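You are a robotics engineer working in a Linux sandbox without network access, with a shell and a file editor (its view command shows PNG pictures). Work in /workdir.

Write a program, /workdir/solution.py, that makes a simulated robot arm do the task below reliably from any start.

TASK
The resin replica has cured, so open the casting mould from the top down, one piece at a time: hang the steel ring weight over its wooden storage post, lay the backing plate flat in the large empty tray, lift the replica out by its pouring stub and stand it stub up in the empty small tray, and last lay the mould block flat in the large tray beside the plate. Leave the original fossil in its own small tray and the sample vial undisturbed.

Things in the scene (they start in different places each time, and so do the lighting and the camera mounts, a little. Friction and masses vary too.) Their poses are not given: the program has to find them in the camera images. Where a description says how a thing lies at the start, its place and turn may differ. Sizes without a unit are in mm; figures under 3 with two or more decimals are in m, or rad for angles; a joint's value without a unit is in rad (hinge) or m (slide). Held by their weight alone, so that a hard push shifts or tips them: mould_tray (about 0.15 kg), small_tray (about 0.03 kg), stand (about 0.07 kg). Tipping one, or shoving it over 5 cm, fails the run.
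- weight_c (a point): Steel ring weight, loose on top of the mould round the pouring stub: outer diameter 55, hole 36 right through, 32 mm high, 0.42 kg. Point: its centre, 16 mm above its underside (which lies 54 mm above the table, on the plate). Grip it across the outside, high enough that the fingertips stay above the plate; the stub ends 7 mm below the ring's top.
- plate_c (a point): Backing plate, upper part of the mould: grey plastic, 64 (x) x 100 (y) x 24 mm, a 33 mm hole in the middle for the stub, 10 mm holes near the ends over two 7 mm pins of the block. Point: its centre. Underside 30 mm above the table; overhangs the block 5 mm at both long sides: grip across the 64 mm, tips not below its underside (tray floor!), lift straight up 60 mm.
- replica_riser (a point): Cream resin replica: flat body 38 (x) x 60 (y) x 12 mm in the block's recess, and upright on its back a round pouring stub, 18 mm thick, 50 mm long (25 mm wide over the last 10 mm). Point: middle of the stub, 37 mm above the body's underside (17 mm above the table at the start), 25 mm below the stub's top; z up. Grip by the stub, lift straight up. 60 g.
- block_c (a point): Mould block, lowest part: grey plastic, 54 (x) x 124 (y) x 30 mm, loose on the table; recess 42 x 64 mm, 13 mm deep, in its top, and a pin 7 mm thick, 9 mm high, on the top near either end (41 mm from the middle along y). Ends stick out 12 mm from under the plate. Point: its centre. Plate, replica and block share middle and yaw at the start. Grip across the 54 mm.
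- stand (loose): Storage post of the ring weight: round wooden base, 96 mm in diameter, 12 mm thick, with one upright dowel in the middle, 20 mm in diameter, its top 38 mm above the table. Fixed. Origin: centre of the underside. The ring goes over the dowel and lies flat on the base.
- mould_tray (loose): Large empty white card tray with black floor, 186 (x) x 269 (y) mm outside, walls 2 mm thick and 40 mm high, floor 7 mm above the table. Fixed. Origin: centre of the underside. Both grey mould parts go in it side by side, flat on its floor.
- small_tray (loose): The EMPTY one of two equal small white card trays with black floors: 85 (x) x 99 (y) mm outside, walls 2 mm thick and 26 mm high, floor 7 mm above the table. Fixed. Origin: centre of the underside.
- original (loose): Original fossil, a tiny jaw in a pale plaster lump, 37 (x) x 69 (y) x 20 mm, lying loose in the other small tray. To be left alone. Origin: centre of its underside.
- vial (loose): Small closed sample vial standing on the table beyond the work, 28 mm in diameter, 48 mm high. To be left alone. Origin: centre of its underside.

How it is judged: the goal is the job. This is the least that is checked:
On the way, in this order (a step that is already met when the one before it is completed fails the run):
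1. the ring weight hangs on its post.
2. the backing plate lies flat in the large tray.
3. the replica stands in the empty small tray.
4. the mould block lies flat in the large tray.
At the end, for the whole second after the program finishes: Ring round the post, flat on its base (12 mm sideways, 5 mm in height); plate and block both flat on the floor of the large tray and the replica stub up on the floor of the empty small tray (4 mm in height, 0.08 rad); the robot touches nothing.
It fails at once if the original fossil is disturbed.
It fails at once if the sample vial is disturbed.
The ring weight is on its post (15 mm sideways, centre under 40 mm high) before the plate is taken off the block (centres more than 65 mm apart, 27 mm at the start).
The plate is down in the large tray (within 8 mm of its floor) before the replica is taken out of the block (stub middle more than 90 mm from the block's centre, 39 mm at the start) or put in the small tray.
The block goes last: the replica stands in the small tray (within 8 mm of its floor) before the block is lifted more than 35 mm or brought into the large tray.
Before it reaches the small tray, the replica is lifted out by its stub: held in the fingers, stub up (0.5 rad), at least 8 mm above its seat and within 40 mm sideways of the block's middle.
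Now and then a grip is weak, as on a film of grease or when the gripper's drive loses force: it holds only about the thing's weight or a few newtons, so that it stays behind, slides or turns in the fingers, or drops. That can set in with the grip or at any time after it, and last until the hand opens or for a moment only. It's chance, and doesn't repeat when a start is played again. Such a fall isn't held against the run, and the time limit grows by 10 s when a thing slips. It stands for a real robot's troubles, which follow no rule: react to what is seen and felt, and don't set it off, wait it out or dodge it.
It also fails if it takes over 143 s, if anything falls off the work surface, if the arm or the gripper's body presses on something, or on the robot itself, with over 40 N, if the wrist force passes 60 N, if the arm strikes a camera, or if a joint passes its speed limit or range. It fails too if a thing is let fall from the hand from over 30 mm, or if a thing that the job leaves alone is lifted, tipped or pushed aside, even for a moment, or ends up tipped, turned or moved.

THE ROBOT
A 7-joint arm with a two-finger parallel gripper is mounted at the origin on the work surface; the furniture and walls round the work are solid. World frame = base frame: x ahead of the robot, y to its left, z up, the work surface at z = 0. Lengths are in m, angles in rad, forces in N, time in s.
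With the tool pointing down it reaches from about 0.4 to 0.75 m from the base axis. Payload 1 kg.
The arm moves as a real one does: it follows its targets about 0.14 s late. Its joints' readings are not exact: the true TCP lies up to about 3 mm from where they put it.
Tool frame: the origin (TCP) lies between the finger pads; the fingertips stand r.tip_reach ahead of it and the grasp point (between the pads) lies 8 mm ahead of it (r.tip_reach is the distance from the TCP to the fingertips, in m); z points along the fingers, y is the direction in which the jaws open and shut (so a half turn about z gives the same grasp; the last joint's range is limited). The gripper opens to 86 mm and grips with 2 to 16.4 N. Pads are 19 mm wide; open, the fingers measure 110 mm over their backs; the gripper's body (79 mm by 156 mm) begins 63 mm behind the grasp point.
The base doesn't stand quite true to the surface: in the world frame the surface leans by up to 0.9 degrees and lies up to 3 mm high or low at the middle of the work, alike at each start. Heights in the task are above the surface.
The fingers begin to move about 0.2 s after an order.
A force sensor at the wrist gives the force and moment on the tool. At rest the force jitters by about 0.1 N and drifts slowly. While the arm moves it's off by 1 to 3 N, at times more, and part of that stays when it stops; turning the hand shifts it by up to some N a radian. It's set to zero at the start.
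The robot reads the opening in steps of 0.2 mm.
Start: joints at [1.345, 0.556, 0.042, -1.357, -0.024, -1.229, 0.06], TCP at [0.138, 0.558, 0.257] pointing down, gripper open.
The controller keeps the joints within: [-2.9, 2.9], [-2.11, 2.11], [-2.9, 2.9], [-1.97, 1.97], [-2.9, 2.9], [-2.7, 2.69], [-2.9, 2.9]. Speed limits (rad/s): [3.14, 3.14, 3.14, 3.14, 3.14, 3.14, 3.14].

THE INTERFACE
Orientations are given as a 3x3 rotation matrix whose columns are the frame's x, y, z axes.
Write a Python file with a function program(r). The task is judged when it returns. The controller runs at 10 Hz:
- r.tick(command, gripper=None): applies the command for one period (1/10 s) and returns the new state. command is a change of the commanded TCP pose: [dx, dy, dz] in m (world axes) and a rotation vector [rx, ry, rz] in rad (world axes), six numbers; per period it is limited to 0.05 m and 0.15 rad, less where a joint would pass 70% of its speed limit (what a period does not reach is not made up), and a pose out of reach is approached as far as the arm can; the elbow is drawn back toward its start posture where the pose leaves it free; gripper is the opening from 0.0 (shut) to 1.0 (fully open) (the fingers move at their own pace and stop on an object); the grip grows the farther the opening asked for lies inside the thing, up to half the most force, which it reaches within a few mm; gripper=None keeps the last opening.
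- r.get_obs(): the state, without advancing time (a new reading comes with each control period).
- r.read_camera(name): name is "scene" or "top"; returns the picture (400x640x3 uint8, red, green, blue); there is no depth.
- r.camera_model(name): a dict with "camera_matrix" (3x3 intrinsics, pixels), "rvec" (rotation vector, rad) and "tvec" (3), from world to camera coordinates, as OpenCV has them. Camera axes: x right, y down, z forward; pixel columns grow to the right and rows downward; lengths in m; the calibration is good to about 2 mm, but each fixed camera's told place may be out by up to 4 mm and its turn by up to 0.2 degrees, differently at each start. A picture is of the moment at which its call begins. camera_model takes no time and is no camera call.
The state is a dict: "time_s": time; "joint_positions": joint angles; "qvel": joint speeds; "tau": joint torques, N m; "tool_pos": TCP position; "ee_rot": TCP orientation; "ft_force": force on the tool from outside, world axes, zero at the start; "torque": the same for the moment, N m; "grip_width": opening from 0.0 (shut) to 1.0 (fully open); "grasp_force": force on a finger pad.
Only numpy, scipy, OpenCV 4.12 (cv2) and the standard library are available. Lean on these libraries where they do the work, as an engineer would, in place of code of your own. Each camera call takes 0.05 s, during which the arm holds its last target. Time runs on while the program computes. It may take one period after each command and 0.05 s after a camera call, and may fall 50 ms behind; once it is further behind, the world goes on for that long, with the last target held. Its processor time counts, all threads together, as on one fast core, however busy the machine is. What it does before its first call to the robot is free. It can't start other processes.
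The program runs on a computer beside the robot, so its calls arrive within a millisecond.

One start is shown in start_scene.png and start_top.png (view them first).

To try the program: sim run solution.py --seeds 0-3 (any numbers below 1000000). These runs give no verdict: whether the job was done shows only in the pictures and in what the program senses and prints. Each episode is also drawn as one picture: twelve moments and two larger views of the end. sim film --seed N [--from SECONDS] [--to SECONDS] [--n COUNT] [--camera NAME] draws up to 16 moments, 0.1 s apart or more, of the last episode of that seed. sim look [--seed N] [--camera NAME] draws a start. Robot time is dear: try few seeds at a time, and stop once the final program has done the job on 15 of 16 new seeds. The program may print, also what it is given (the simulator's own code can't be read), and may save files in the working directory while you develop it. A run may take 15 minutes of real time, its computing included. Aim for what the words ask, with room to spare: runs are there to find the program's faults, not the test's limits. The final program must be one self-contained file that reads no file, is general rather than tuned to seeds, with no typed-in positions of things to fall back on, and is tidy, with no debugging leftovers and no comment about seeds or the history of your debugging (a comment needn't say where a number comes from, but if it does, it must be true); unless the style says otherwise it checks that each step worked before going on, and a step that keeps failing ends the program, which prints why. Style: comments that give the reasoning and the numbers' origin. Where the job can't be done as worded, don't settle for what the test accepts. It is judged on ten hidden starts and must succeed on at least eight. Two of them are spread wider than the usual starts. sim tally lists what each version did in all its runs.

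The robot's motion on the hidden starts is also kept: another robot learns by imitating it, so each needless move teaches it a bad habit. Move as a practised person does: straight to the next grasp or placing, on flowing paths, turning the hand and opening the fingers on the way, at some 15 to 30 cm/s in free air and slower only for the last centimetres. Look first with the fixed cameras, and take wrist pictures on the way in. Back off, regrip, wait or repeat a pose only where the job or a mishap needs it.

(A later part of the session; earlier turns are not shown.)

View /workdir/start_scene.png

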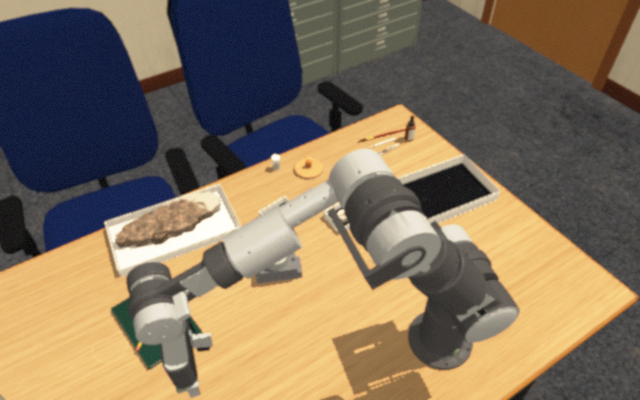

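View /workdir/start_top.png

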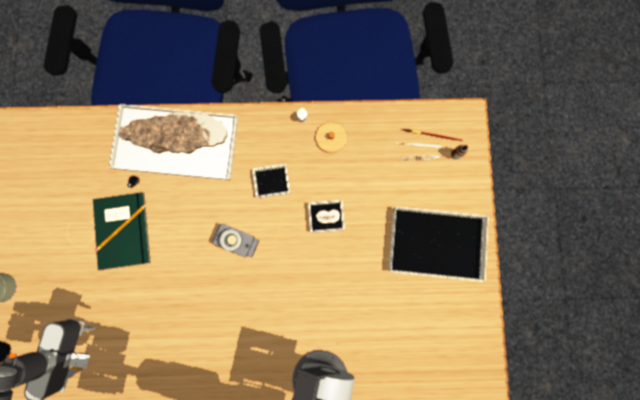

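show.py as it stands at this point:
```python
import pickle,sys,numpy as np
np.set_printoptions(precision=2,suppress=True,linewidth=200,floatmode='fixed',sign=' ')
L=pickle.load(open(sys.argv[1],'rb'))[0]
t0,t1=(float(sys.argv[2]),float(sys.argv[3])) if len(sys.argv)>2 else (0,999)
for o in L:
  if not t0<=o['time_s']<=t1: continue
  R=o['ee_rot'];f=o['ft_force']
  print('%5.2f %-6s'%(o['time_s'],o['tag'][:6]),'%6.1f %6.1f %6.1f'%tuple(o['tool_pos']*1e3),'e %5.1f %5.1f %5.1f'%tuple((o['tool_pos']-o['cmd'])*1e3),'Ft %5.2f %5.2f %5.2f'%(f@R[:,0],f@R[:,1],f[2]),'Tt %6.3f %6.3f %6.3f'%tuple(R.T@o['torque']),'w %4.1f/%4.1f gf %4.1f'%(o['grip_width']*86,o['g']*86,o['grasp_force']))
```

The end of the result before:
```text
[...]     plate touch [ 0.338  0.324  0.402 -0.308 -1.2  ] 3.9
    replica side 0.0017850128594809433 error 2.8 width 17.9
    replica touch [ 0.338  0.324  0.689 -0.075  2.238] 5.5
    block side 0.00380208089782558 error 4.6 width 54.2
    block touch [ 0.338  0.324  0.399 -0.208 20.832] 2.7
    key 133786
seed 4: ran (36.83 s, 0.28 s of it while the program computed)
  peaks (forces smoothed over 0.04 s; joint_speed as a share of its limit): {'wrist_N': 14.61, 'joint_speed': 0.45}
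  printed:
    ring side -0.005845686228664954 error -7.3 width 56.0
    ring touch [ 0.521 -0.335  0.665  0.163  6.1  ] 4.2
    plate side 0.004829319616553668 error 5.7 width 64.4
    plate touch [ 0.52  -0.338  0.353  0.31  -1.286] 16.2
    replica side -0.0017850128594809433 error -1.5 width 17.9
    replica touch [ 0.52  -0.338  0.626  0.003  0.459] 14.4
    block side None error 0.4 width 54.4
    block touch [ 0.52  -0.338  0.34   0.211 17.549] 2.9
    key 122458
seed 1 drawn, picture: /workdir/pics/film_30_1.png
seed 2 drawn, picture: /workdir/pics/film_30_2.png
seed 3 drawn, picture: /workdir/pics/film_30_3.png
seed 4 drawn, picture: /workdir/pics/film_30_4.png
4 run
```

View /workdir/pics/film_30_3.png

```bash
cd /workdir; python3 show.py data/r133786.pkl 2.5 40
```

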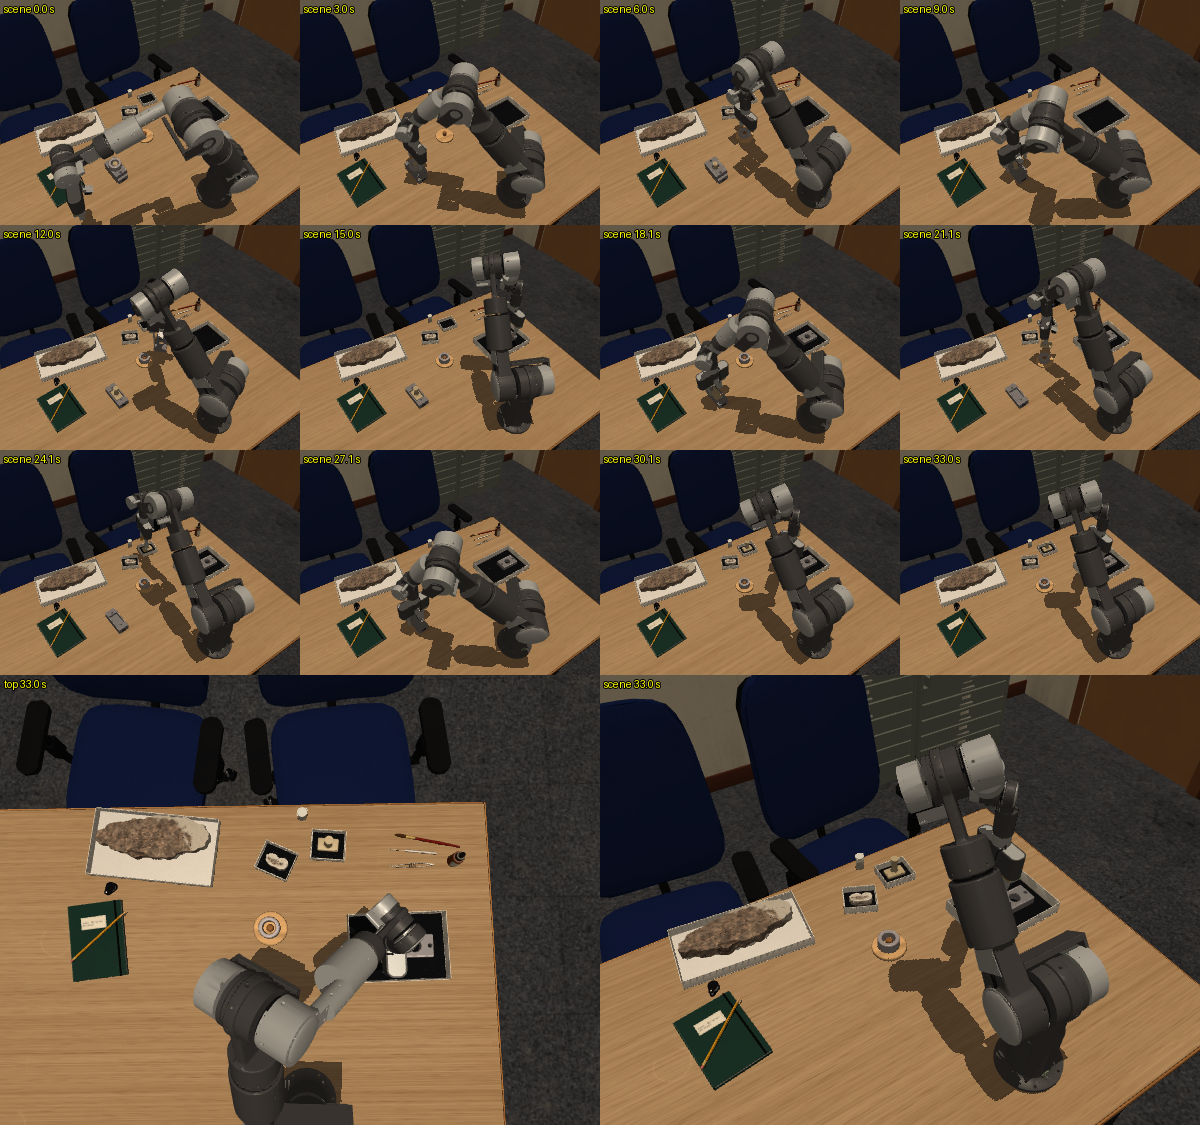

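```text
 2.53 close   340.8  325.9   83.2 e   3.3  -0.2   2.2 Ft -0.25 -0.36 -0.26 Tt  0.021 -0.007 -0.001 w 82.9/79.0 gf  0.0
 2.63 close   340.2  325.9   82.5 e   2.7  -0.2   1.5 Ft  0.08 -0.26 -0.37 Tt  0.023  0.001 -0.009 w 82.9/75.0 gf  0.0
 2.73 close   339.6  325.9   82.0 e   2.1  -0.2   1.0 Ft -0.06 -0.30 -0.51 Tt  0.023 -0.001 -0.004 w 79.6/71.0 gf  0.0
 2.83 close   339.2  325.9   81.6 e   1.7  -0.2   0.6 Ft -0.17 -0.34 -0.37 Tt  0.025 -0.005 -0.001 w 75.6/67.0 gf  0.0
 2.93 close   338.8  325.8   81.4 e   1.3  -0.3   0.4 Ft -0.20 -0.10 -0.37 Tt  0.018 -0.005 -0.000 w 71.7/63.0 gf  0.0
 3.03 close   338.6  325.7   81.2 e   1.1  -0.4   0.2 Ft -0.28 -0.09 -0.57 Tt  0.015 -0.005 -0.004 w 67.7/59.0 gf  0.0
 3.13 close   338.4  325.5   81.1 e   0.9  -0.5   0.1 Ft -0.34 -0.19 -0.60 Tt  0.017 -0.008  0.010 w 63.7/55.0 gf  0.0
 3.23 close   338.3  325.4   81.0 e   0.8  -0.7  -0.0 Ft -0.52 -0.21 -0.56 Tt  0.023 -0.014 -0.002 w 59.7/51.0 gf  0.0
 3.33 close   338.4  325.3   80.9 e   0.9  -0.7  -0.1 Ft -0.27 -0.16  0.00 Tt -0.032  0.042  0.005 w 56.0/47.0 gf  8.2
 3.43 close   338.4  325.3   80.9 e   0.9  -0.7  -0.1 Ft -0.16  0.04 -0.27 Tt -0.072  0.044  0.008 w 56.0/ 0.0 gf  8.2
 3.53 place   338.3  325.3   80.9 e   0.9  -0.7  -3.4 Ft -0.05  0.45 -0.94 Tt -0.127  0.068  0.007 w 56.0/ 0.0 gf  8.2
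 3.63 place   336.8  323.9   81.1 e  -0.7  -2.2 -12.1 Ft -0.08  0.54 -3.83 Tt -0.158  0.048 -0.004 w 56.0/ 0.0 gf  8.2
 3.73 place   333.6  321.1   85.4 e  -3.9  -5.0 -19.0 Ft -0.72 -1.21 -5.92 Tt  0.149 -0.131 -0.010 w 56.0/ 0.0 gf  8.2
 3.83 place   336.7  324.1   98.5 e  -0.8  -2.0 -20.3 Ft  0.74  0.70 -5.49 Tt -0.079  0.022  0.002 w 56.0/ 0.0 gf  8.2
 3.93 place   337.5  325.4  113.4 e  -1.1   1.3 -18.5 Ft  0.27  0.16 -4.30 Tt  0.001 -0.006 -0.000 w 56.0/ 0.0 gf  8.2
 4.03 place   337.6  324.1  126.3 e  -6.2  10.7 -12.9 Ft -0.41 -0.36 -4.42 Tt  0.002 -0.022 -0.004 w 56.0/ 0.0 gf  8.2
 4.13 place   340.8  318.6  135.9 e -12.3  23.6  -6.2 Ft  1.75 -1.09 -4.95 Tt  0.140  0.178 -0.006 w 56.0/ 0.0 gf  8.2
 4.23 place   352.9  303.5  142.1 e -11.9  32.1  -0.1 Ft  1.08  1.01 -4.75 Tt -0.038  0.061 -0.005 w 56.0/ 0.0 gf  8.2
 4.33 place   364.5  281.2  144.0 e -12.4  33.8   3.3 Ft -1.03 -1.11 -4.96 Tt  0.057 -0.007 -0.003 w 56.0/ 0.0 gf  8.2
 4.43 place   376.1  256.2  142.7 e -12.8  32.9   4.3 Ft -0.24 -0.68 -4.47 Tt  0.026 -0.063 -0.007 w 56.0/ 0.0 gf  8.2
 4.53 place   388.7  232.5  141.0 e -12.3  33.2   5.5 Ft  0.60 -0.84 -5.83 Tt  0.015 -0.031  0.002 w 56.0/ 0.0 gf  8.2
 4.63 place   400.9  208.5  140.0 e -12.1  33.1   7.8 Ft  0.43 -1.16 -4.95 Tt  0.042 -0.049 -0.002 w 56.0/ 0.0 gf  8.2
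 4.73 place   414.1  184.9  138.9 e -10.8  33.4  10.9 Ft  0.42  0.19 -4.87 Tt  0.000 -0.034 -0.002 w 56.0/ 0.0 gf  8.2
 4.83 place   425.0  160.2  134.5 e -11.9  32.4  11.7 Ft  1.11 -0.19 -5.59 Tt  0.017 -0.022  0.001 w 56.0/ 0.0 gf  8.2
 4.93 place   434.5  134.4  128.5 e -12.8  27.6  12.8 Ft -0.04 -0.38 -5.59 Tt  0.050 -0.084  0.001 w 56.0/ 0.0 gf  8.2
 5.03 place   445.4  111.1  122.1 e  -8.8  17.8  15.9 Ft -0.77  0.45 -5.59 Tt -0.015 -0.130 -0.001 w 56.0/ 0.0 gf  8.2
 5.13 place   453.7   93.6  113.7 e  -2.4   4.1  19.4 Ft -1.85  0.82 -4.70 Tt -0.033 -0.237 -0.006 w 56.0/ 0.0 gf  8.2
 5.23 place   457.6   88.0  102.1 e   1.5  -1.4  17.6 Ft -1.82 -0.65 -4.82 Tt  0.051 -0.158 -0.001 w 56.0/ 0.0 gf  8.2
 5.33 place   461.0   90.5   91.0 e   4.9   1.1  16.1 Ft  0.46  0.78 -4.86 Tt -0.075  0.008  0.003 w 56.0/ 0.0 gf  8.2
 5.43 place   459.7   90.5   79.9 e   3.6   1.0  14.6 Ft  0.19 -0.07 -4.38 Tt  0.030 -0.031 -0.001 w 56.0/ 0.0 gf  8.2
 5.53 place   458.1   89.7   69.0 e   2.1   0.3  13.3 Ft  0.13 -0.53 -5.01 Tt  0.056 -0.043 -0.007 w 56.0/ 0.0 gf  8.2
 5.63 place   458.2   89.8   59.2 e   2.1   0.4  10.2 Ft -0.26  0.08 -5.13 Tt -0.018 -0.028  0.002 w 56.0/ 0.0 gf  8.2
 5.73 place   457.3   89.4   51.4 e   1.2  -0.0   5.9 Ft -0.20 -0.52 -4.55 Tt  0.031 -0.047  0.006 w 56.0/ 0.0 gf  8.2
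 5.83 place   457.4   89.2   46.9 e   1.3  -0.2   4.9 Ft -0.35 -0.17 -5.11 Tt  0.024 -0.041  0.004 w 56.0/ 0.0 gf  8.2
 5.93 place   457.9   89.3   43.5 e   1.8  -0.2   5.0 Ft  0.32 -0.03 -4.75 Tt -0.001 -0.042 -0.001 w 56.0/ 0.0 gf  8.2
 6.03 place   457.6   89.2   39.9 e   1.5  -0.2   4.9 Ft  0.29 -0.51 -4.71 Tt  0.027 -0.037 -0.004 w 56.0/ 0.0 gf  8.2
 6.13 place   457.8   89.2   39.2 e   1.7  -0.2   7.7 Ft  1.35 -4.62 17.79 Tt  0.958  0.333 -0.024 w 56.0/ 0.0 gf  8.2
 6.23 place   457.9   88.9   36.8 e   1.8  -0.6  -2.4 Ft  0.60 -4.32 15.88 Tt  0.776  0.308 -0.024 w 56.0/73.0 gf  8.2
 6.33 place   457.9   88.9   36.9 e   1.8  -0.5  -2.3 Ft -0.04 -2.53  9.66 Tt  0.469  0.107 -0.012 w 56.0/73.0 gf  8.2
 6.43 place   457.0   89.2   35.8 e   0.9  -0.3  -3.5 Ft -0.08 -0.63 -0.84 Tt  0.057  0.015  0.005 w 67.2/73.0 gf  0.0
 6.53 pick    457.4   89.1   37.0 e   1.3  -0.3  -5.6 Ft  0.28  0.15 -0.21 Tt -0.039  0.005 -0.003 w 72.3/73.0 gf  0.0
 6.63 pick    455.8   89.2   40.1 e  -0.3  -0.3 -12.4 Ft  0.75  0.28 -0.95 Tt  0.021  0.002 -0.007 w 73.0/73.0 gf  0.0
 6.73 pick    453.8   89.1   48.4 e  -2.3  -0.3 -20.7 Ft  0.24 -0.11 -1.11 Tt  0.018  0.001 -0.010 w 73.0/73.0 gf  0.0
 6.83 pick    453.5   89.1   63.5 e  -2.6  -0.3 -27.1 Ft  0.30 -0.81 -1.23 Tt  0.008  0.001 -0.005 w 73.0/73.0 gf  0.0
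 6.93 pick    454.4   89.4   83.1 e  -1.2  -1.0 -23.8 Ft -0.34  0.03 -0.40 Tt  0.017 -0.012 -0.004 w 73.0/73.0 gf  0.0
 7.03 pick    454.6   90.2  100.7 e   3.6  -9.5 -16.6 Ft -1.13  0.20 -0.28 Tt -0.006 -0.044 -0.000 w 73.0/86.0 gf  0.0
 7.13 pick    451.3   95.8  113.2 e   9.4 -22.0 -11.0 Ft -0.95  1.07 -1.63 Tt -0.017 -0.081 -0.005 w 73.0/86.0 gf  0.0
 7.23 pick    443.5  111.2  121.3 e  12.1 -27.6  -7.2 Ft -1.38  0.57 -0.62 Tt  0.009 -0.040  0.000 w 82.7/86.0 gf  0.0
 7.33 pick    433.7  131.3  126.4 e  11.5 -25.8  -4.7 Ft -0.92 -1.11  0.37 Tt  0.031 -0.007 -0.003 w 85.6/86.0 gf  0.0
 7.43 pick    424.0  150.5  129.7 e  10.3 -23.6  -3.3 Ft -0.12  0.19 -1.19 Tt  0.016 -0.015  0.005 w 86.0/86.0 gf  0.0
 7.53 pick    415.6  168.2  133.8 e  10.0 -22.1  -0.6 Ft -0.13  1.53 -0.65 Tt  0.003 -0.014  0.006 w 86.0/86.0 gf  0.0
 7.63 pick    408.0  185.0  137.0 e  10.3 -21.2   1.5 Ft  0.22  0.18 -0.41 Tt  0.007 -0.017  0.003 w 86.0/86.0 gf  0.0
 7.73 pick    399.6  200.9  138.2 e   9.9 -21.1   1.7 Ft -0.70  0.63 -0.26 Tt  0.008 -0.020  0.006 w 86.0/86.0 gf  0.0
 7.83 pick    391.7  216.9  139.1 e  10.1 -21.5   2.0 Ft -0.70  1.24 -0.42 Tt -0.008 -0.015  0.006 w 86.0/86.0 gf  0.0
 7.93 pick    383.5  233.0  139.8 e  10.5 -22.5   2.3 Ft -0.57 -0.36  0.29 Tt -0.009 -0.014  0.006 w 86.0/86.0 gf  0.0
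 8.03 pick    375.1  249.8  140.1 e  11.4 -24.2   2.8 Ft -0.77  1.01 -0.53 Tt -0.015 -0.023  0.011 w 86.0/86.0 gf  0.0
 8.13 pick    366.1  268.0  140.0 e  13.0 -27.3   4.2 Ft -1.06  1.70 -0.48 Tt -0.029 -0.020  0.010 w 86.0/86.0 gf  0.0
 8.23 pick    356.1  288.4  138.6 e  12.0 -24.9   7.2 Ft -0.66 -0.04  0.20 Tt -0.008 -0.014  0.008 w 86.0/86.0 gf  0.0
 8.33 pick    346.5  307.6  134.6 e   7.3 -15.4  12.0 Ft  0.30  0.25 -0.17 Tt  0.031  0.004  0.015 w 86.0/86.0 gf  0.0
 8.43 pick    339.4  319.3  127.0 e   0.9  -5.0  18.4 Ft -0.66 -0.21  0.33 Tt  0.064 -0.056  0.002 w 86.0/86.0 gf  0.0
 8.53 pick    342.1  322.8  117.5 e   3.6  -1.6  23.5 Ft  0.20  1.32  0.09 Tt -0.034  0.004  0.016 w 86.0/86.0 gf  0.0
 8.63 pick    340.8  326.1  103.0 e   2.3   1.7  23.6 Ft -0.72  0.06 -0.56 Tt -0.000 -0.048  0.015 w 86.0/86.0 gf  0.0
 8.73 pick    340.5  326.3   88.3 e   2.0   1.9  21.0 Ft -0.13  0.02 -1.12 Tt -0.005 -0.008 -0.000 w 86.0/86.0 gf  0.0
 8.83 pick    340.8  325.9   75.5 e   2.2   1.6  17.2 Ft -0.48  0.26 -0.11 Tt -0.015 -0.003  0.003 w 86.0/86.0 gf  0.0
 8.93 pick    340.0  325.5   64.2 e   1.4   1.2   9.2 Ft  0.34  0.74 -0.97 Tt -0.007 -0.011  0.002 w 86.0/86.0 gf  0.0
 9.03 pick    339.8  324.5   58.1 e   1.3   0.2   3.1 Ft  0.12  0.25 -1.10 Tt -0.018 -0.008  0.001 w 86.0/86.0 gf  0.0
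 9.13 close   339.8  324.7   56.4 e   1.3   0.4   1.4 Ft -0.11  0.77 -0.71 Tt -0.016 -0.010  0.011 w 86.0/82.0 gf  0.0
 9.23 close   339.6  325.0   55.7 e   1.1   0.6   0.7 Ft -0.37  0.50 -0.45 Tt  0.000 -0.011  0.015 w 86.0/78.0 gf  0.0
 9.33 close   339.5  324.4   55.2 e   1.0   0.1   0.2 Ft -0.51  0.64 -0.39 Tt -0.021 -0.013 -0.005 w 82.5/74.0 gf  0.0
 9.43 close   339.5  324.0   54.7 e   1.0  -0.3  -0.3 Ft -0.48  0.40 -0.43 Tt -0.013 -0.008  0.003 w 78.7/70.0 gf  0.0
 9.53 close   339.6  324.6   54.4 e   1.1   0.2  -0.6 Ft -0.21 -0.22  1.02 Tt  0.182  0.007 -0.001 w 74.8/66.0 gf  0.5
 9.63 close   339.6  325.4   54.2 e   1.8  -5.8  -0.8 Ft -0.05 -1.24  1.30 Tt  0.372  0.050 -0.002 w 70.8/62.0 gf  0.9
 9.73 close   339.3  325.5   54.1 e   1.6  -5.7  -0.9 Ft  0.31  0.11  0.34 Tt  0.176  0.079  0.014 w 66.6/58.0 gf  0.5
 9.83 close   338.9  326.4   54.2 e   1.1  -4.8  -0.8 Ft -0.13  0.83 -0.82 Tt -0.018  0.046  0.006 w 64.4/54.0 gf  8.2
 9.93 close   338.8  326.8   54.2 e   1.1  -4.4  -0.8 Ft -0.55  1.94  1.64 Tt -0.139  0.021  0.009 w 64.4/ 0.0 gf  8.2
10.03 place   338.8  328.0   54.2 e   1.0  -3.1  -4.2 Ft -0.27  1.32  2.05 Tt -0.154 -0.005  0.003 w 64.4/ 0.0 gf  8.2
10.13 place   337.6  328.7   55.3 e  -0.2  -2.5 -12.2 Ft -0.20  0.94 -2.81 Tt -0.061  0.085  0.004 w 64.4/ 0.0 gf  8.2
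10.23 place   336.9  330.3   63.1 e  -0.9  -0.9 -16.1 Ft  0.07  1.96 -2.23 Tt -0.057  0.031  0.022 w 64.4/ 0.0 gf  8.2
10.33 place   335.4  333.4   74.5 e  -2.4   2.2 -19.4 Ft -1.11  0.58 -2.28 Tt  0.038 -0.044  0.016 w 64.4/ 0.0 gf  8.2
10.43 place   337.4  332.1   89.5 e  -0.3   0.9 -19.1 Ft -1.06  0.92 -2.34 Tt -0.030  0.012  0.002 w 64.4/ 0.0 gf  8.2
10.53 place   338.1  331.9  104.4 e  -0.3   1.3 -16.0 Ft  0.05  0.41 -1.59 Tt -0.017 -0.001 -0.004 w 64.4/ 0.0 gf  8.2
10.63 place   338.6  331.7  116.9 e  -6.3   8.9 -10.8 Ft -1.07  0.21 -2.17 Tt  0.035 -0.050  0.007 w 64.4/ 0.0 gf  8.2
10.73 place   342.3  327.1  125.4 e -12.8  20.4  -6.7 Ft -0.11 -0.68 -2.21 Tt  0.097 -0.062  0.002 w 64.4/ 0.0 gf  8.2
10.83 place   352.7  313.3  131.1 e -13.9  29.5  -3.5 Ft -1.52 -0.47 -2.07 Tt  0.001 -0.072  0.005 w 64.4/ 0.0 gf  8.2
10.93 place   367.2  293.9  136.0 e -10.0  35.5   0.2 Ft  0.42  0.11 -0.90 Tt  0.052  0.034  0.004 w 64.4/ 0.0 gf  8.2
11.03 place   377.4  267.8  137.5 e  -9.0  35.3   1.3 Ft -0.60  0.47 -2.06 Tt -0.011  0.001  0.001 w 64.4/ 0.0 gf  8.2
11.13 place   387.3  241.4  138.4 e  -7.1  35.2   2.2 Ft  0.38  0.52 -2.34 Tt -0.007  0.009  0.003 w 64.4/ 0.0 gf  8.2
11.23 place   395.8  215.4  138.5 e  -5.8  35.7   2.7 Ft -0.51  0.28 -1.08 Tt -0.020 -0.009  0.002 w 64.4/ 0.0 gf  8.2
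11.33 place   403.4  188.8  138.2 e  -4.6  35.8   3.1 Ft -0.53  0.46 -1.62 Tt -0.019  0.001 -0.000 w 64.4/ 0.0 gf  8.2
11.43 place   410.0  162.2  137.9 e  -3.5  36.1   3.5 Ft -0.15  0.42 -1.76 Tt -0.021 -0.006 -0.001 w 64.4/ 0.0 gf  8.2
11.53 place   416.4  135.5  138.5 e  -2.1  36.5   5.1 Ft -0.81  0.36 -1.68 Tt -0.022  0.005  0.007 w 64.4/ 0.0 gf  8.2
11.63 place   422.1  108.7  139.4 e  -0.6  36.8   7.1 Ft  0.56  1.55 -1.14 Tt -0.034 -0.005  0.010 w 64.4/ 0.0 gf  8.2
11.73 place   426.8   81.6  138.6 e   0.5  36.9   7.3 Ft  0.42  0.08 -2.61 Tt -0.029  0.003  0.009 w 64.4/ 0.0 gf  8.2
11.83 place   430.3   54.0  137.0 e   1.0  36.6   7.1 Ft  0.31  0.26 -2.53 Tt -0.005  0.008  0.004 w 64.4/ 0.0 gf  8.2
11.93 place   431.1   26.0  134.7 e  -0.5  36.0   6.1 Ft  1.15 -0.34 -1.70 Tt -0.046  0.007  0.003 w 64.4/ 0.0 gf  8.2
12.03 place   433.2   -1.3  133.0 e  -0.2  36.0   5.9 Ft  0.56  0.43 -2.39 Tt -0.020  0.014  0.006 w 64.4/ 0.0 gf  8.2
12.13 place   435.4  -28.6  131.7 e   0.9  36.2   6.1 Ft  0.71 -0.02 -1.30 Tt -0.026  0.010  0.009 w 64.4/ 0.0 gf  8.2
12.23 place   436.6  -56.0  130.1 e   1.7  36.2   6.2 Ft  1.01  0.90 -1.35 Tt -0.024  0.015 -0.000 w 64.4/ 0.0 gf  8.2
12.33 place   437.3  -83.4  128.4 e   2.7  36.2   6.3 Ft  0.88  0.83 -1.38 Tt -0.022  0.014 -0.004 w 64.4/ 0.0 gf  8.2
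12.43 place   437.3 -110.8  126.5 e   3.7  36.2   6.5 Ft -0.03  0.71 -2.39 Tt -0.023  0.012  0.008 w 64.4/ 0.0 gf  8.2
12.53 place   436.5 -138.2  124.6 e   4.9  36.1   6.7 Ft  1.22  0.85 -1.40 Tt -0.011  0.010  0.007 w 64.4/ 0.0 gf  8.2
12.63 place   434.3 -166.8  122.9 e   5.6  34.7   7.7 Ft  0.84  0.02 -1.74 Tt -0.005  0.010  0.001 w 64.4/ 0.0 gf  8.2
12.73 place   430.6 -196.4  121.5 e   6.0  32.1   9.3 Ft  0.30  0.22 -1.81 Tt -0.049  0.052  0.006 w 64.4/ 0.0 gf  8.2
12.83 place   427.3 -222.5  118.4 e   8.3  32.6  10.0 Ft  1.00  0.85 -2.04 Tt -0.009  0.002  0.009 w 64.4/ 0.0 gf  8.2
12.93 place   422.1 -249.1  114.7 e  10.1  29.6  11.4 Ft -0.26 -0.51 -2.02 Tt -0.001  0.043  0.001 w 64.4/ 0.0 gf  8.2
13.03 place   414.5 -273.4  110.1 e   9.0  21.3  13.2 Ft  1.42  0.37 -1.39 Tt -0.033  0.067  0.009 w 64.4/ 0.0 gf  8.2
13.13 place   407.3 -291.7  104.0 e   5.6   9.5  15.8 Ft  1.60  0.80 -1.32 Tt -0.036  0.103  0.005 w 64.4/ 0.0 gf  8.2
13.23 place   403.4 -302.0   96.5 e   1.8  -0.7  18.3 Ft  1.71  2.28 -1.84 Tt -0.137  0.053  0.007 w 64.4/ 0.0 gf  8.2
13.33 place   406.1 -305.0   86.9 e   4.5  -3.7  18.5 Ft  1.76  0.65 -0.93 Tt  0.026  0.093  0.007 w 64.4/ 0.0 gf  8.2
13.43 place   405.1 -301.7   73.9 e   3.5  -0.4  15.3 Ft  0.69  0.25 -1.80 Tt -0.029 -0.008 -0.003 w 64.4/ 0.0 gf  8.2
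13.53 place   404.2 -302.0   63.0 e   2.6  -0.7  14.2 Ft  1.09  1.07 -2.59 Tt -0.028  0.028  0.005 w 64.4/ 0.0 gf  8.2
13.63 place   403.5 -301.8   52.6 e   1.9  -0.5  10.6 Ft  0.80  0.50 -2.06 Tt -0.014  0.032  0.005 w 64.4/ 0.0 gf  8.2
13.73 place   403.0 -301.5   44.6 e   1.3  -0.2   6.1 Ft  1.33  1.07 -2.33 Tt -0.027  0.035  0.011 w 64.4/ 0.0 gf  8.2
13.83 place   402.8 -301.8   40.0 e   1.2  -0.5   5.0 Ft  0.86  0.18 -1.70 Tt -0.017  0.032  0.001 w 64.4/ 0.0 gf  8.2
13.93 place   403.0 -302.0   36.5 e   1.4  -0.7   5.0 Ft  0.62  0.81 -1.64 Tt -0.014  0.036 -0.004 w 64.4/ 0.0 gf  8.2
14.03 place   402.9 -301.9   32.9 e   1.3  -0.6   4.9 Ft  0.49  1.26 -1.72 Tt -0.018  0.022  0.006 w 64.4/ 0.0 gf  8.2
14.13 place   402.9 -302.2   30.0 e   1.3  -0.9   5.5 Ft  0.09  1.70  2.16 Tt -0.078 -0.063  0.008 w 64.4/ 0.0 gf  8.2
14.23 place   402.9 -302.7   28.4 e   1.3  -1.4  -1.6 Ft -0.88  0.49  8.66 Tt  0.040 -0.271 -0.030 w 64.4/82.0 gf  8.2
14.33 place   403.0 -302.7   28.3 e   1.4  -1.4  -1.6 Ft -1.18  1.19 11.47 Tt  0.105 -0.311  0.028 w 64.4/82.0 gf  8.2
14.43 place   400.6 -300.5   25.5 e  -1.0   0.8  -4.5 Ft -0.05  0.93 -0.96 Tt -0.072 -0.028  0.001 w 75.6/82.0 gf  0.0
14.53 pick    401.4 -301.1   27.2 e  -0.2   0.2  -6.3 Ft  0.75  0.71 -0.60 Tt -0.003  0.046  0.010 w 81.2/82.0 gf  0.0
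14.63 pick    401.9 -301.9   31.3 e   0.3  -0.6 -12.6 Ft  1.16  1.08 -1.50 Tt -0.023  0.040  0.014 w 81.8/82.0 gf  0.0
14.73 pick    401.6 -301.2   40.8 e   0.0   0.1 -20.7 Ft  0.63  0.76 -0.63 Tt -0.006  0.040  0.009 w 82.1/82.0 gf  0.0
14.83 pick    400.0 -299.7   55.4 e  -1.6   1.6 -27.7 Ft  1.51  1.66 -0.76 Tt -0.045  0.038  0.010 w 82.1/82.0 gf  0.0
14.93 pick    400.7 -298.9   74.5 e  -0.9   2.4 -24.1 Ft  0.83  1.27 -0.14 Tt -0.020  0.013  0.001 w 82.1/82.0 gf  0.0
15.03 pick    401.3 -299.7   91.9 e  -2.9  -2.7 -16.2 Ft  1.62  1.17 -0.69 Tt -0.024  0.062  0.008 w 82.1/82.0 gf  0.0
15.13 pick    402.7 -297.6  103.9 e  -8.0 -15.1 -10.9 Ft  1.16  1.14  0.07 Tt -0.041  0.087  0.006 w 82.1/46.0 gf  0.0
< truncated lines 128-168 >
...2.0 gf  8.2
19.33 close   339.1  329.2   62.0 e   1.1  -0.3   0.0 Ft -0.21  0.80 -0.78 Tt -0.024  0.007 -0.004 w 17.9/ 0.0 gf  8.2
19.43 place   338.8  329.1   62.2 e   0.9  -0.4  -3.1 Ft -0.19  0.79 -0.71 Tt -0.012 -0.007 -0.000 w 17.9/ 0.0 gf  8.2
19.53 place   338.2  328.3   62.9 e   0.3  -1.2 -11.5 Ft  0.22  0.86 -1.26 Tt -0.004  0.011  0.005 w 17.9/ 0.0 gf  8.2
19.63 place   337.2  327.2   68.7 e  -0.8  -2.3 -17.3 Ft  0.00  0.96 -1.57 Tt -0.039 -0.026  0.005 w 17.9/ 0.0 gf  8.2
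19.73 place   338.6  328.5   81.3 e   0.6  -1.0 -18.9 Ft  0.25  0.51 -1.14 Tt -0.005  0.012  0.004 w 17.9/ 0.0 gf  8.2
19.83 place   339.0  328.9   95.4 e   1.4   3.9 -14.4 Ft  0.77  1.29 -0.59 Tt  0.009  0.012  0.005 w 17.9/ 0.0 gf  8.2
19.93 place   338.5  326.6  106.9 e  -0.2  16.6  -9.7 Ft -1.71  0.58 -0.87 Tt -0.017 -0.075  0.007 w 17.9/ 0.0 gf  8.2
20.03 place   341.2  319.3  116.5 e  -2.4  31.5  -4.9 Ft -0.59 -1.36 -0.49 Tt  0.112  0.007  0.006 w 17.9/ 0.0 gf  8.2
20.13 place   344.9  297.9  121.8 e  -7.2  36.0  -2.8 Ft -0.65  0.65 -1.44 Tt  0.001 -0.040  0.011 w 17.9/ 0.0 gf  8.2
20.23 place   352.2  273.2  126.0 e -10.5  36.4  -0.9 Ft -0.91  0.17 -0.97 Tt -0.013 -0.048  0.004 w 17.9/ 0.0 gf  8.2
20.33 place   362.4  247.8  128.7 e -12.7  35.4   0.2 Ft -0.87  0.17 -1.13 Tt -0.015 -0.036 -0.000 w 17.9/ 0.0 gf  8.2
20.43 place   374.4  223.5  130.5 e -14.1  34.8   0.8 Ft -0.38  1.08 -1.10 Tt -0.010 -0.032  0.004 w 17.9/ 0.0 gf  8.2
20.53 place   388.5  199.2  131.9 e -14.7  33.8   1.2 Ft  0.59  0.36 -0.37 Tt  0.045  0.038  0.007 w 17.9/ 0.0 gf  8.2
20.63 place   400.6  171.5  132.0 e -18.2  28.6   0.6 Ft -0.09  0.56 -1.90 Tt -0.050 -0.025 -0.001 w 17.9/ 0.0 gf  8.2
20.73 place   414.3  149.1  133.2 e -20.9  28.0   1.2 Ft -2.00 -0.24 -1.72 Tt  0.013 -0.040  0.010 w 17.9/ 0.0 gf  8.2
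20.83 place   431.9  127.3  136.5 e -20.7  27.5   4.1 Ft  0.00  1.22 -0.20 Tt -0.012 -0.021  0.001 w 17.9/ 0.0 gf  8.2
20.93 place   448.6  105.9  137.2 e -22.0  26.7   4.5 Ft  0.39  0.35  0.12 Tt  0.012 -0.022  0.001 w 17.9/ 0.0 gf  8.2
21.03 place   466.2   85.0  137.6 e -23.1  25.8   4.7 Ft -0.26 -0.15 -1.10 Tt  0.004 -0.027  0.009 w 17.9/ 0.0 gf  8.2
21.13 place   484.6   64.8  137.7 e -24.3  24.9   4.9 Ft  0.41  0.49 -0.59 Tt  0.006 -0.031 -0.001 w 17.9/ 0.0 gf  8.2
21.23 place   503.7   45.4  137.7 e -25.4  23.9   5.1 Ft  0.55 -0.28 -1.29 Tt  0.013 -0.024  0.000 w 17.9/ 0.0 gf  8.2
21.33 place   523.5   26.6  137.5 e -26.5  22.8   5.2 Ft  0.01 -0.55 -2.44 Tt  0.011 -0.026  0.004 w 17.9/ 0.0 gf  8.2
21.43 place   544.1    8.7  137.1 e -27.7  21.6   5.5 Ft  0.64 -1.03 -0.82 Tt  0.009 -0.017  0.001 w 17.9/ 0.0 gf  8.2
21.53 place   565.5   -8.2  136.4 e -28.9  20.1   5.8 Ft -0.41 -1.20 -1.14 Tt  0.024 -0.014 -0.002 w 17.9/ 0.0 gf  8.2
21.63 place   587.6  -24.1  135.4 e -30.1  18.4   6.3 Ft -0.33 -0.41 -0.81 Tt  0.016 -0.018 -0.001 w 17.9/ 0.0 gf  8.2
21.73 place   610.8  -38.6  133.8 e -31.3  16.2   7.3 Ft  0.21 -0.08 -0.12 Tt  0.019 -0.027  0.002 w 17.9/ 0.0 gf  8.2
21.83 place   634.8  -51.5  131.4 e -30.1  12.1   8.9 Ft -1.10 -0.14 -0.45 Tt -0.002 -0.024 -0.005 w 17.9/ 0.0 gf  8.2
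21.93 place   657.7  -61.6  127.3 e -23.9   6.0  10.7 Ft -0.43  0.03 -0.23 Tt -0.045 -0.031 -0.004 w 17.9/ 0.0 gf  8.2
22.03 place   675.5  -67.3  121.2 e -13.4   0.8  13.2 Ft -0.21  0.76 -1.40 Tt -0.081 -0.027 -0.005 w 17.9/ 0.0 gf  8.2
22.13 place   685.1  -68.7  112.7 e  -3.8  -0.6  14.6 Ft -0.70  1.01 -0.82 Tt -0.076 -0.014  0.008 w 17.9/ 0.0 gf  8.2
22.23 place   686.9  -68.9  102.8 e  -2.0  -0.8  14.4 Ft -0.26 -0.54 -0.78 Tt  0.041  0.001  0.005 w 17.9/ 0.0 gf  8.2
22.33 place   689.1  -68.7   92.6 e   0.2  -0.6  14.1 Ft  0.47 -1.45 -0.53 Tt  0.028  0.010 -0.003 w 17.9/ 0.0 gf  8.2
22.43 place   691.4  -68.1   83.6 e   2.5   0.1  14.8 Ft  0.02 -0.53 -0.79 Tt  0.024  0.010  0.006 w 17.9/ 0.0 gf  8.2
22.53 place   692.6  -69.5   74.3 e   3.7  -1.3  12.3 Ft -0.67  0.72 -0.72 Tt -0.016 -0.024  0.002 w 17.9/ 0.0 gf  8.2
22.63 place   691.0  -69.6   65.4 e   2.1  -1.5   6.9 Ft -0.22  0.06 -0.91 Tt  0.021 -0.022  0.005 w 17.9/ 0.0 gf  8.2
22.73 place   690.6  -68.6   60.2 e   1.7  -0.5   5.2 Ft  0.13  0.06 -0.78 Tt  0.023  0.003 -0.002 w 17.9/ 0.0 gf  8.2
22.83 place   690.9  -68.4   57.0 e   2.0  -0.3   5.5 Ft -0.09 -0.20 -1.08 Tt  0.011 -0.002 -0.003 w 17.9/ 0.0 gf  8.2
22.93 place   690.9  -68.6   54.3 e   2.0  -0.5   6.3 Ft  0.26 -0.69  4.72 Tt  0.217  0.040  0.011 w 17.9/ 0.0 gf  8.2
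23.03 place   691.2  -68.8   54.2 e   2.3  -0.6  -0.1 Ft  0.46 -1.90 10.58 Tt  0.413  0.075  0.006 w 17.9/36.0 gf  8.2
23.13 place   691.2  -68.8   54.2 e   2.3  -0.6  -0.0 Ft  0.45 -0.94  9.82 Tt  0.245  0.062  0.013 w 17.9/36.0 gf  8.2
23.23 place   687.3  -67.7   49.9 e  -1.6   0.5  -4.4 Ft  0.55 -1.36 -1.75 Tt  0.132  0.011  0.006 w 29.2/36.0 gf  0.0
23.33 pick    689.6  -68.3   53.6 e   0.7  -0.2  -4.0 Ft -0.78  0.87  0.85 Tt -0.040 -0.015  0.003 w 35.2/36.0 gf  0.0
23.43 pick    686.3  -67.8   51.8 e  -2.6   0.4 -16.0 Ft -0.07 -0.28 -1.86 Tt  0.052 -0.007  0.008 w 35.8/36.0 gf  0.0
23.53 pick    686.2  -67.7   59.3 e  -2.7   0.4 -25.1 Ft -0.18  0.01 -1.80 Tt  0.015 -0.006  0.001 w 36.1/36.0 gf  0.0
23.63 pick    689.0  -68.3   77.5 e   0.1  -0.2 -22.7 Ft -0.25  0.26  0.07 Tt  0.005 -0.003  0.001 w 36.1/36.0 gf  0.0
23.73 pick    690.5  -68.8   95.7 e   5.5  -5.0 -14.2 Ft -0.18  0.47  0.35 Tt -0.015 -0.019  0.006 w 36.1/36.0 gf  0.0
23.83 pick    688.9  -66.4  108.1 e  14.7 -15.0  -7.5 Ft  0.08  1.31 -0.09 Tt -0.071 -0.038 -0.006 w 36.1/82.0 gf  0.0
23.93 pick    679.6  -56.8  116.2 e  21.1 -23.3  -2.7 Ft -0.40  0.90  0.59 Tt -0.007 -0.064 -0.002 w 36.1/82.0 gf  0.0
24.03 pick    665.7  -39.0  119.9 e  25.3 -26.0  -0.6 Ft  0.31  1.14 -0.48 Tt  0.003 -0.026  0.003 w 47.3/82.0 gf  0.0
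24.13 pick    649.1  -18.4  122.7 e  26.8 -26.0   1.6 Ft -0.16 -0.48  0.02 Tt  0.017 -0.012  0.001 w 64.8/82.0 gf  0.0
24.23 pick    631.4    2.7  124.1 e  27.2 -25.5   2.9 Ft  0.00 -0.07  0.13 Tt  0.018 -0.013 -0.000 w 79.2/82.0 gf  0.0
24.33 pick    613.4   23.5  124.6 e  27.3 -25.3   3.6 Ft  0.56 -0.09 -1.40 Tt  0.024 -0.020 -0.007 w 81.6/82.0 gf  0.0
24.43 pick    595.4   44.3  124.7 e  27.4 -25.1   4.1 Ft -1.51 -0.27  0.20 Tt  0.010 -0.023  0.002 w 82.1/82.0 gf  0.0
24.53 pick    577.3   65.1  124.4 e  27.5 -24.8   4.5 Ft -0.46  0.09 -0.20 Tt  0.009 -0.017 -0.001 w 82.1/82.0 gf  0.0
24.63 pick    559.3   85.9  123.9 e  27.5 -24.6   4.8 Ft -0.45  0.35 -0.14 Tt  0.008 -0.009  0.007 w 82.1/82.0 gf  0.0
24.73 pick    541.2  106.7  123.2 e  27.6 -24.4   5.1 Ft -0.81  0.83 -0.27 Tt  0.006 -0.026 -0.001 w 82.1/82.0 gf  0.0
24.83 pick    523.2  127.5  122.4 e  27.6 -24.2   5.3 Ft -0.27  0.17 -1.02 Tt  0.015 -0.026 -0.003 w 82.1/82.0 gf  0.0
24.93 pick    505.1  148.4  121.4 e  27.6 -24.0   5.6 Ft  0.12  0.96 -0.21 Tt -0.002 -0.019  0.005 w 82.1/82.0 gf  0.0
25.03 pick    487.0  169.2  120.2 e  27.6 -23.7   5.8 Ft  0.74  0.63  0.35 Tt -0.001 -0.012  0.005 w 82.1/82.0 gf  0.0
25.13 pick    468.8  190.0  118.9 e  27.5 -23.5   6.1 Ft  0.39  0.18 -1.02 Tt -0.002 -0.020  0.000 w 82.1/82.0 gf  0.0
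25.23 pick    450.7  210.7  117.3 e  27.4 -23.3   6.4 Ft  0.47  0.21 -0.87 Tt -0.006 -0.017  0.002 w 82.1/82.0 gf  0.0
25.33 pick    432.5  231.5  115.6 e  27.3 -23.0   6.8 Ft -0.20  0.87  0.57 Tt -0.017 -0.016 -0.000 w 82.1/82.0 gf  0.0
25.43 pick    414.4  252.4  114.2 e  27.2 -22.6   8.1 Ft -0.17  0.29 -0.05 Tt -0.013 -0.030  0.005 w 82.1/82.0 gf  0.0
25.53 pick    396.7  273.8  113.7 e  27.5 -21.7  11.2 Ft  0.26  1.04 -0.38 Tt -0.012 -0.018  0.011 w 82.1/82.0 gf  0.0
25.63 pick    379.2  294.9  111.7 e  26.1 -18.9  14.2 Ft  0.39  0.73  0.13 Tt  0.003 -0.018  0.005 w 82.1/82.0 gf  0.0
25.73 pick    362.0  314.1  107.0 e  20.0 -12.4  16.3 Ft -0.92 -0.37 -0.59 Tt  0.016 -0.043 -0.000 w 82.1/82.0 gf  0.0
25.83 pick    349.2  328.9  100.5 e  11.4  -2.4  19.9 Ft -0.21  0.46  0.35 Tt  0.024 -0.047  0.010 w 82.1/82.0 gf  0.0
25.93 pick    343.3  335.8   91.4 e   5.6   4.5  25.0 Ft -0.33 -0.11 -0.05 Tt  0.050 -0.055  0.010 w 82.1/82.0 gf  0.0
26.03 pick    343.6  332.6   76.7 e   5.9   1.3  25.1 Ft  0.31  1.46 -0.42 Tt -0.076  0.026  0.008 w 82.1/82.0 gf  0.0
26.13 pick    340.9  332.7   60.6 e   3.2   1.4  21.1 Ft  0.14 -0.39 -0.64 Tt  0.003 -0.028  0.007 w 82.1/82.0 gf  0.0
26.23 pick    340.9  333.0   47.1 e   3.1   1.7  16.7 Ft  0.36  0.01 -0.21 Tt -0.006  0.004 -0.004 w 82.1/82.0 gf  0.0
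26.33 pick    339.8  331.5   35.6 e   2.1   0.3   8.6 Ft  0.48  0.94 -0.87 Tt -0.014 -0.011  0.009 w 82.1/82.0 gf  0.0
26.43 pick    339.3  331.2   29.7 e   1.5  -0.1   2.7 Ft  0.24  0.55 -0.69 Tt -0.016 -0.012  0.005 w 82.1/82.0 gf  0.0
26.53 close   339.5  331.1   28.2 e   1.8  -0.2   1.2 Ft  0.21  0.38 -0.73 Tt -0.011 -0.002 -0.003 w 82.1/78.0 gf  0.0
26.63 close   339.5  331.3   28.0 e   1.7   0.0   1.0 Ft  0.13  0.32 -0.50 Tt -0.006  0.002  0.003 w 82.1/74.0 gf  0.0
26.73 close   339.3  331.2   27.7 e   1.5  -0.1   0.7 Ft -0.06  0.73 -0.61 Tt -0.014 -0.005  0.007 w 78.5/70.0 gf  0.0
26.83 close   339.1  331.1   27.5 e   1.4  -0.2   0.5 Ft -0.07  0.50 -0.62 Tt -0.010 -0.009  0.007 w 74.5/66.0 gf  0.0
26.93 close   339.0  331.0   27.4 e   1.3  -0.2   0.4 Ft  0.13  0.84 -0.52 Tt -0.012 -0.006  0.005 w 70.6/62.0 gf  0.0
27.03 close   339.0  331.0   27.3 e   1.2  -0.3   0.3 Ft  0.15  0.69 -0.44 Tt -0.011 -0.007  0.008 w 66.6/58.0 gf  0.0
27.13 close   338.9  331.0   27.2 e   1.2  -0.3   0.2 Ft -0.05  0.86 -0.42 Tt -0.017 -0.008  0.006 w 62.6/54.0 gf  0.0
27.23 close   338.9  330.6   27.2 e   1.2  -0.6   0.2 Ft  0.03  1.38 -0.17 Tt -0.128  0.037 -0.007 w 58.6/50.0 gf  0.3
27.33 close   338.9  330.1   27.1 e   0.8   2.6   0.1 Ft -0.30  1.33  0.21 Tt -0.165 -0.006  0.010 w 54.6/46.0 gf  0.4
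27.43 close   339.0  329.9   27.1 e   0.8   2.4   0.1 Ft -2.07 -1.95  6.90 Tt  0.289 -0.308  0.052 w 54.2/42.0 gf  8.2
27.53 close   339.1  329.7   27.0 e   1.0   2.2   0.0 Ft -2.43 -2.42  8.73 Tt  0.363 -0.359  0.037 w 54.2/ 0.0 gf  8.2
27.63 place   339.2  329.6   27.0 e   1.0   2.2  -3.5 Ft -2.01 -2.16  8.27 Tt  0.338 -0.339  0.046 w 54.2/ 0.0 gf  8.2
27.73 place   338.9  329.0   27.1 e   0.8   1.5 -12.8 Ft  1.50 -0.31 -2.51 Tt  0.088  0.177 -0.005 w 54.2/ 0.0 gf  8.2
27.83 place   335.4  325.3   32.1 e  -2.8  -2.2 -19.9 Ft -0.61  1.48 -3.46 Tt -0.086 -0.077  0.006 w 54.2/ 0.0 gf  8.2
27.93 place   336.2  324.6   45.2 e  -2.0  -2.9 -21.8 Ft  1.08  0.50 -3.17 Tt -0.013  0.014  0.005 w 54.2/ 0.0 gf  8.2
28.03 place   336.7  324.0   60.3 e  -1.4  -3.5 -21.0 Ft -0.14  0.47 -2.99 Tt -0.027  0.013  0.009 w 54.2/ 0.0 gf  8.2
28.13 place   337.2  325.3   75.1 e  -4.9   2.0 -16.1 Ft  0.03  0.14 -2.85 Tt  0.035 -0.028  0.009 w 54.2/ 0.0 gf  8.2
28.23 place   340.4  322.8   86.7 e -11.1  13.2 -11.3 Ft  0.06  0.85 -3.09 Tt  0.013  0.007  0.000 w 54.2/ 0.0 gf  8.2
28.33 place   347.6  314.3   94.9 e -15.5  26.4  -7.7 Ft -0.96 -1.81 -1.59 Tt  0.144 -0.057  0.007 w 54.2/ 0.0 gf  8.2
28.43 place   362.0  295.1  101.7 e -11.9  32.8  -4.1 Ft  0.71 -0.03 -1.91 Tt  0.013  0.007 -0.000 w 54.2/ 0.0 gf  8.2
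28.53 place   374.9  271.6  106.4 e  -8.3  35.6  -1.5 Ft -0.06  0.38 -2.55 Tt  0.005  0.025  0.008 w 54.2/ 0.0 gf  8.2
28.63 place   384.2  245.0  108.6 e  -7.2  35.7  -0.9 Ft -0.46  0.74 -3.43 Tt -0.013  0.003  0.006 w 54.2/ 0.0 gf  8.2
28.73 place   392.8  218.3  110.6 e  -5.6  36.0  -0.2 Ft  0.58  0.64 -2.61 Tt -0.011  0.008  0.012 w 54.2/ 0.0 gf  8.2
28.83 place   400.1  191.3  111.9 e  -4.5  36.3   0.2 Ft -0.48  0.69 -2.90 Tt -0.010  0.007 -0.004 w 54.2/ 0.0 gf  8.2
28.93 place   406.7  164.0  113.1 e  -3.1  36.5   0.6 Ft -0.57  1.04 -2.95 Tt -0.014  0.009  0.004 w 54.2/ 0.0 gf  8.2
29.03 place   412.8  136.8  114.8 e  -1.5  36.9   1.7 Ft  0.16  1.14 -2.63 Tt -0.014  0.007 -0.002 w 54.2/ 0.0 gf  8.2
29.13 place   418.0  109.5  117.1 e   0.0  37.3   3.5 Ft  0.14  0.73 -3.16 Tt -0.015 -0.003 -0.002 w 54.2/ 0.0 gf  8.2
29.23 place   422.5   81.8  118.6 e   1.6  37.4   4.7 Ft  0.41  0.90 -1.73 Tt  0.003  0.047  0.008 w 54.2/ 0.0 gf  8.2
29.33 place   423.8   53.5  118.2 e   0.7  37.0   4.2 Ft  1.54  1.35 -0.96 Tt -0.032  0.015  0.001 w 54.2/ 0.0 gf  8.2
29.43 place   423.8   25.2  117.5 e  -0.6  36.6   3.5 Ft  0.24  0.48 -1.81 Tt -0.070 -0.012  0.004 w 54.2/ 0.0 gf  8.2
29.53 place   425.5   -2.6  117.5 e   0.6  36.8   3.6 Ft  0.32  1.30 -2.36 Tt -0.008  0.035  0.005 w 54.2/ 0.0 gf  8.2
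29.63 place   426.3  -30.5  117.3 e   1.9  36.9   3.9 Ft  0.45  0.76 -3.38 Tt -0.029  0.015  0.009 w 54.2/ 0.0 gf  8.2
29.73 place   426.2  -58.4  116.9 e   3.2  36.9   4.2 Ft -0.03  0.19 -2.46 Tt -0.018  0.025  0.010 w 54.2/ 0.0 gf  8.2
29.83 place   425.1  -86.2  116.1 e   4.9  36.9   4.8 Ft  0.54  0.20 -2.98 Tt -0.008  0.022  0.005 w 54.2/ 0.0 gf  8.2
29.93 place   422.8 -114.1  114.9 e   6.9  36.6   5.7 Ft  1.24 -0.54 -1.62 Tt -0.010  0.029  0.006 w 54.2/ 0.0 gf  8.2
30.03 place   419.0 -141.7  112.9 e   9.1  34.3   7.3 Ft  0.37 -0.19 -1.49 Tt -0.004  0.051  0.002 w 54.2/ 0.0 gf  8.2
30.13 place   413.3 -167.8  109.9 e   9.6  25.7   9.9 Ft  1.31 -0.42 -2.33 Tt  0.000  0.091  0.011 w 54.2/ 0.0 gf  8.2
30.23 place   404.9 -189.9  106.0 e   5.3  11.2  14.9 Ft  2.07  2.03 -1.21 Tt -0.115  0.149  0.006 w 54.2/ 0.0 gf  8.2
30.33 place   402.7 -202.6   99.6 e   3.2  -1.3  18.7 Ft  2.29  1.57 -2.22 Tt -0.085  0.124  0.007 w 54.2/ 0.0 gf  8.2
30.43 place   403.6 -203.7   88.8 e   4.2  -2.4  17.9 Ft  1.90 -0.64 -2.63 Tt -0.001  0.052  0.002 w 54.2/ 0.0 gf  8.2
30.53 place   402.3 -201.6   76.2 e   2.8  -0.2  15.2 Ft  1.26  0.78 -2.87 Tt -0.039 -0.002  0.015 w 54.2/ 0.0 gf  8.2
30.63 place   401.9 -201.8   65.2 e   2.4  -0.5  14.2 Ft  1.22  0.29 -1.77 Tt -0.022  0.029  0.006 w 54.2/ 0.0 gf  8.2
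30.73 place   401.4 -201.4   54.9 e   1.9  -0.0  10.9 Ft -0.04  0.31  0.36 Tt  0.008 -0.051 -0.025 w 54.2/ 0.0 gf  8.2
30.83 place   401.0 -201.1   47.9 e   1.6   0.2  -7.0 Ft  0.09 -0.02 -1.21 Tt  0.155  0.009 -0.039 w 54.2/72.0 gf  8.2
30.93 place   400.9 -200.9   49.4 e   1.4   0.4  -5.5 Ft  0.84  0.04 -1.47 Tt  0.024  0.044  0.006 w 54.2/72.0 gf  8.2
31.03 place   399.4 -200.2   50.7 e  -0.0   1.1  -4.1 Ft  0.18  1.09 -0.21 Tt -0.066  0.004  0.001 w 65.5/72.0 gf  0.0
31.13 run     399.6 -201.1   52.7 e   0.2   0.2  -5.5 Ft  0.76  0.29 -0.19 Tt -0.029  0.013  0.001 w 71.2/72.0 gf  0.0
31.23 run     398.8 -201.6   56.3 e  -0.6  -0.3 -11.7 Ft  1.23  0.42 -1.00 Tt  0.015  0.062  0.007 w 71.9/72.0 gf  0.0
31.33 run     396.8 -200.5   64.5 e  -2.7   0.9 -19.8 Ft  0.60  0.43 -1.67 Tt -0.052  0.004 -0.002 w 71.9/72.0 gf  0.0
31.43 run     398.6 -201.1   79.9 e  -0.9   0.2 -25.6 Ft  0.67 -0.38 -0.94 Tt  0.008  0.037 -0.005 w 72.1/72.0 gf  0.0
31.53 run     399.3 -201.0   99.1 e  -0.1   0.3 -22.7 Ft -0.15  0.51 -0.32 Tt -0.023  0.017 -0.004 w 72.1/72.0 gf  0.0
31.63 run     399.8 -201.2  116.5 e   0.3   0.1 -15.1 Ft  0.47  0.30 -0.13 Tt -0.027  0.026 -0.002 w 72.1/72.0 gf  0.0
31.73 run     400.0 -201.3  128.1 e   0.5   0.0  -6.7 Ft  1.11  0.70 -0.09 Tt -0.026  0.026  0.005 w 72.1/72.0 gf  0.0
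```

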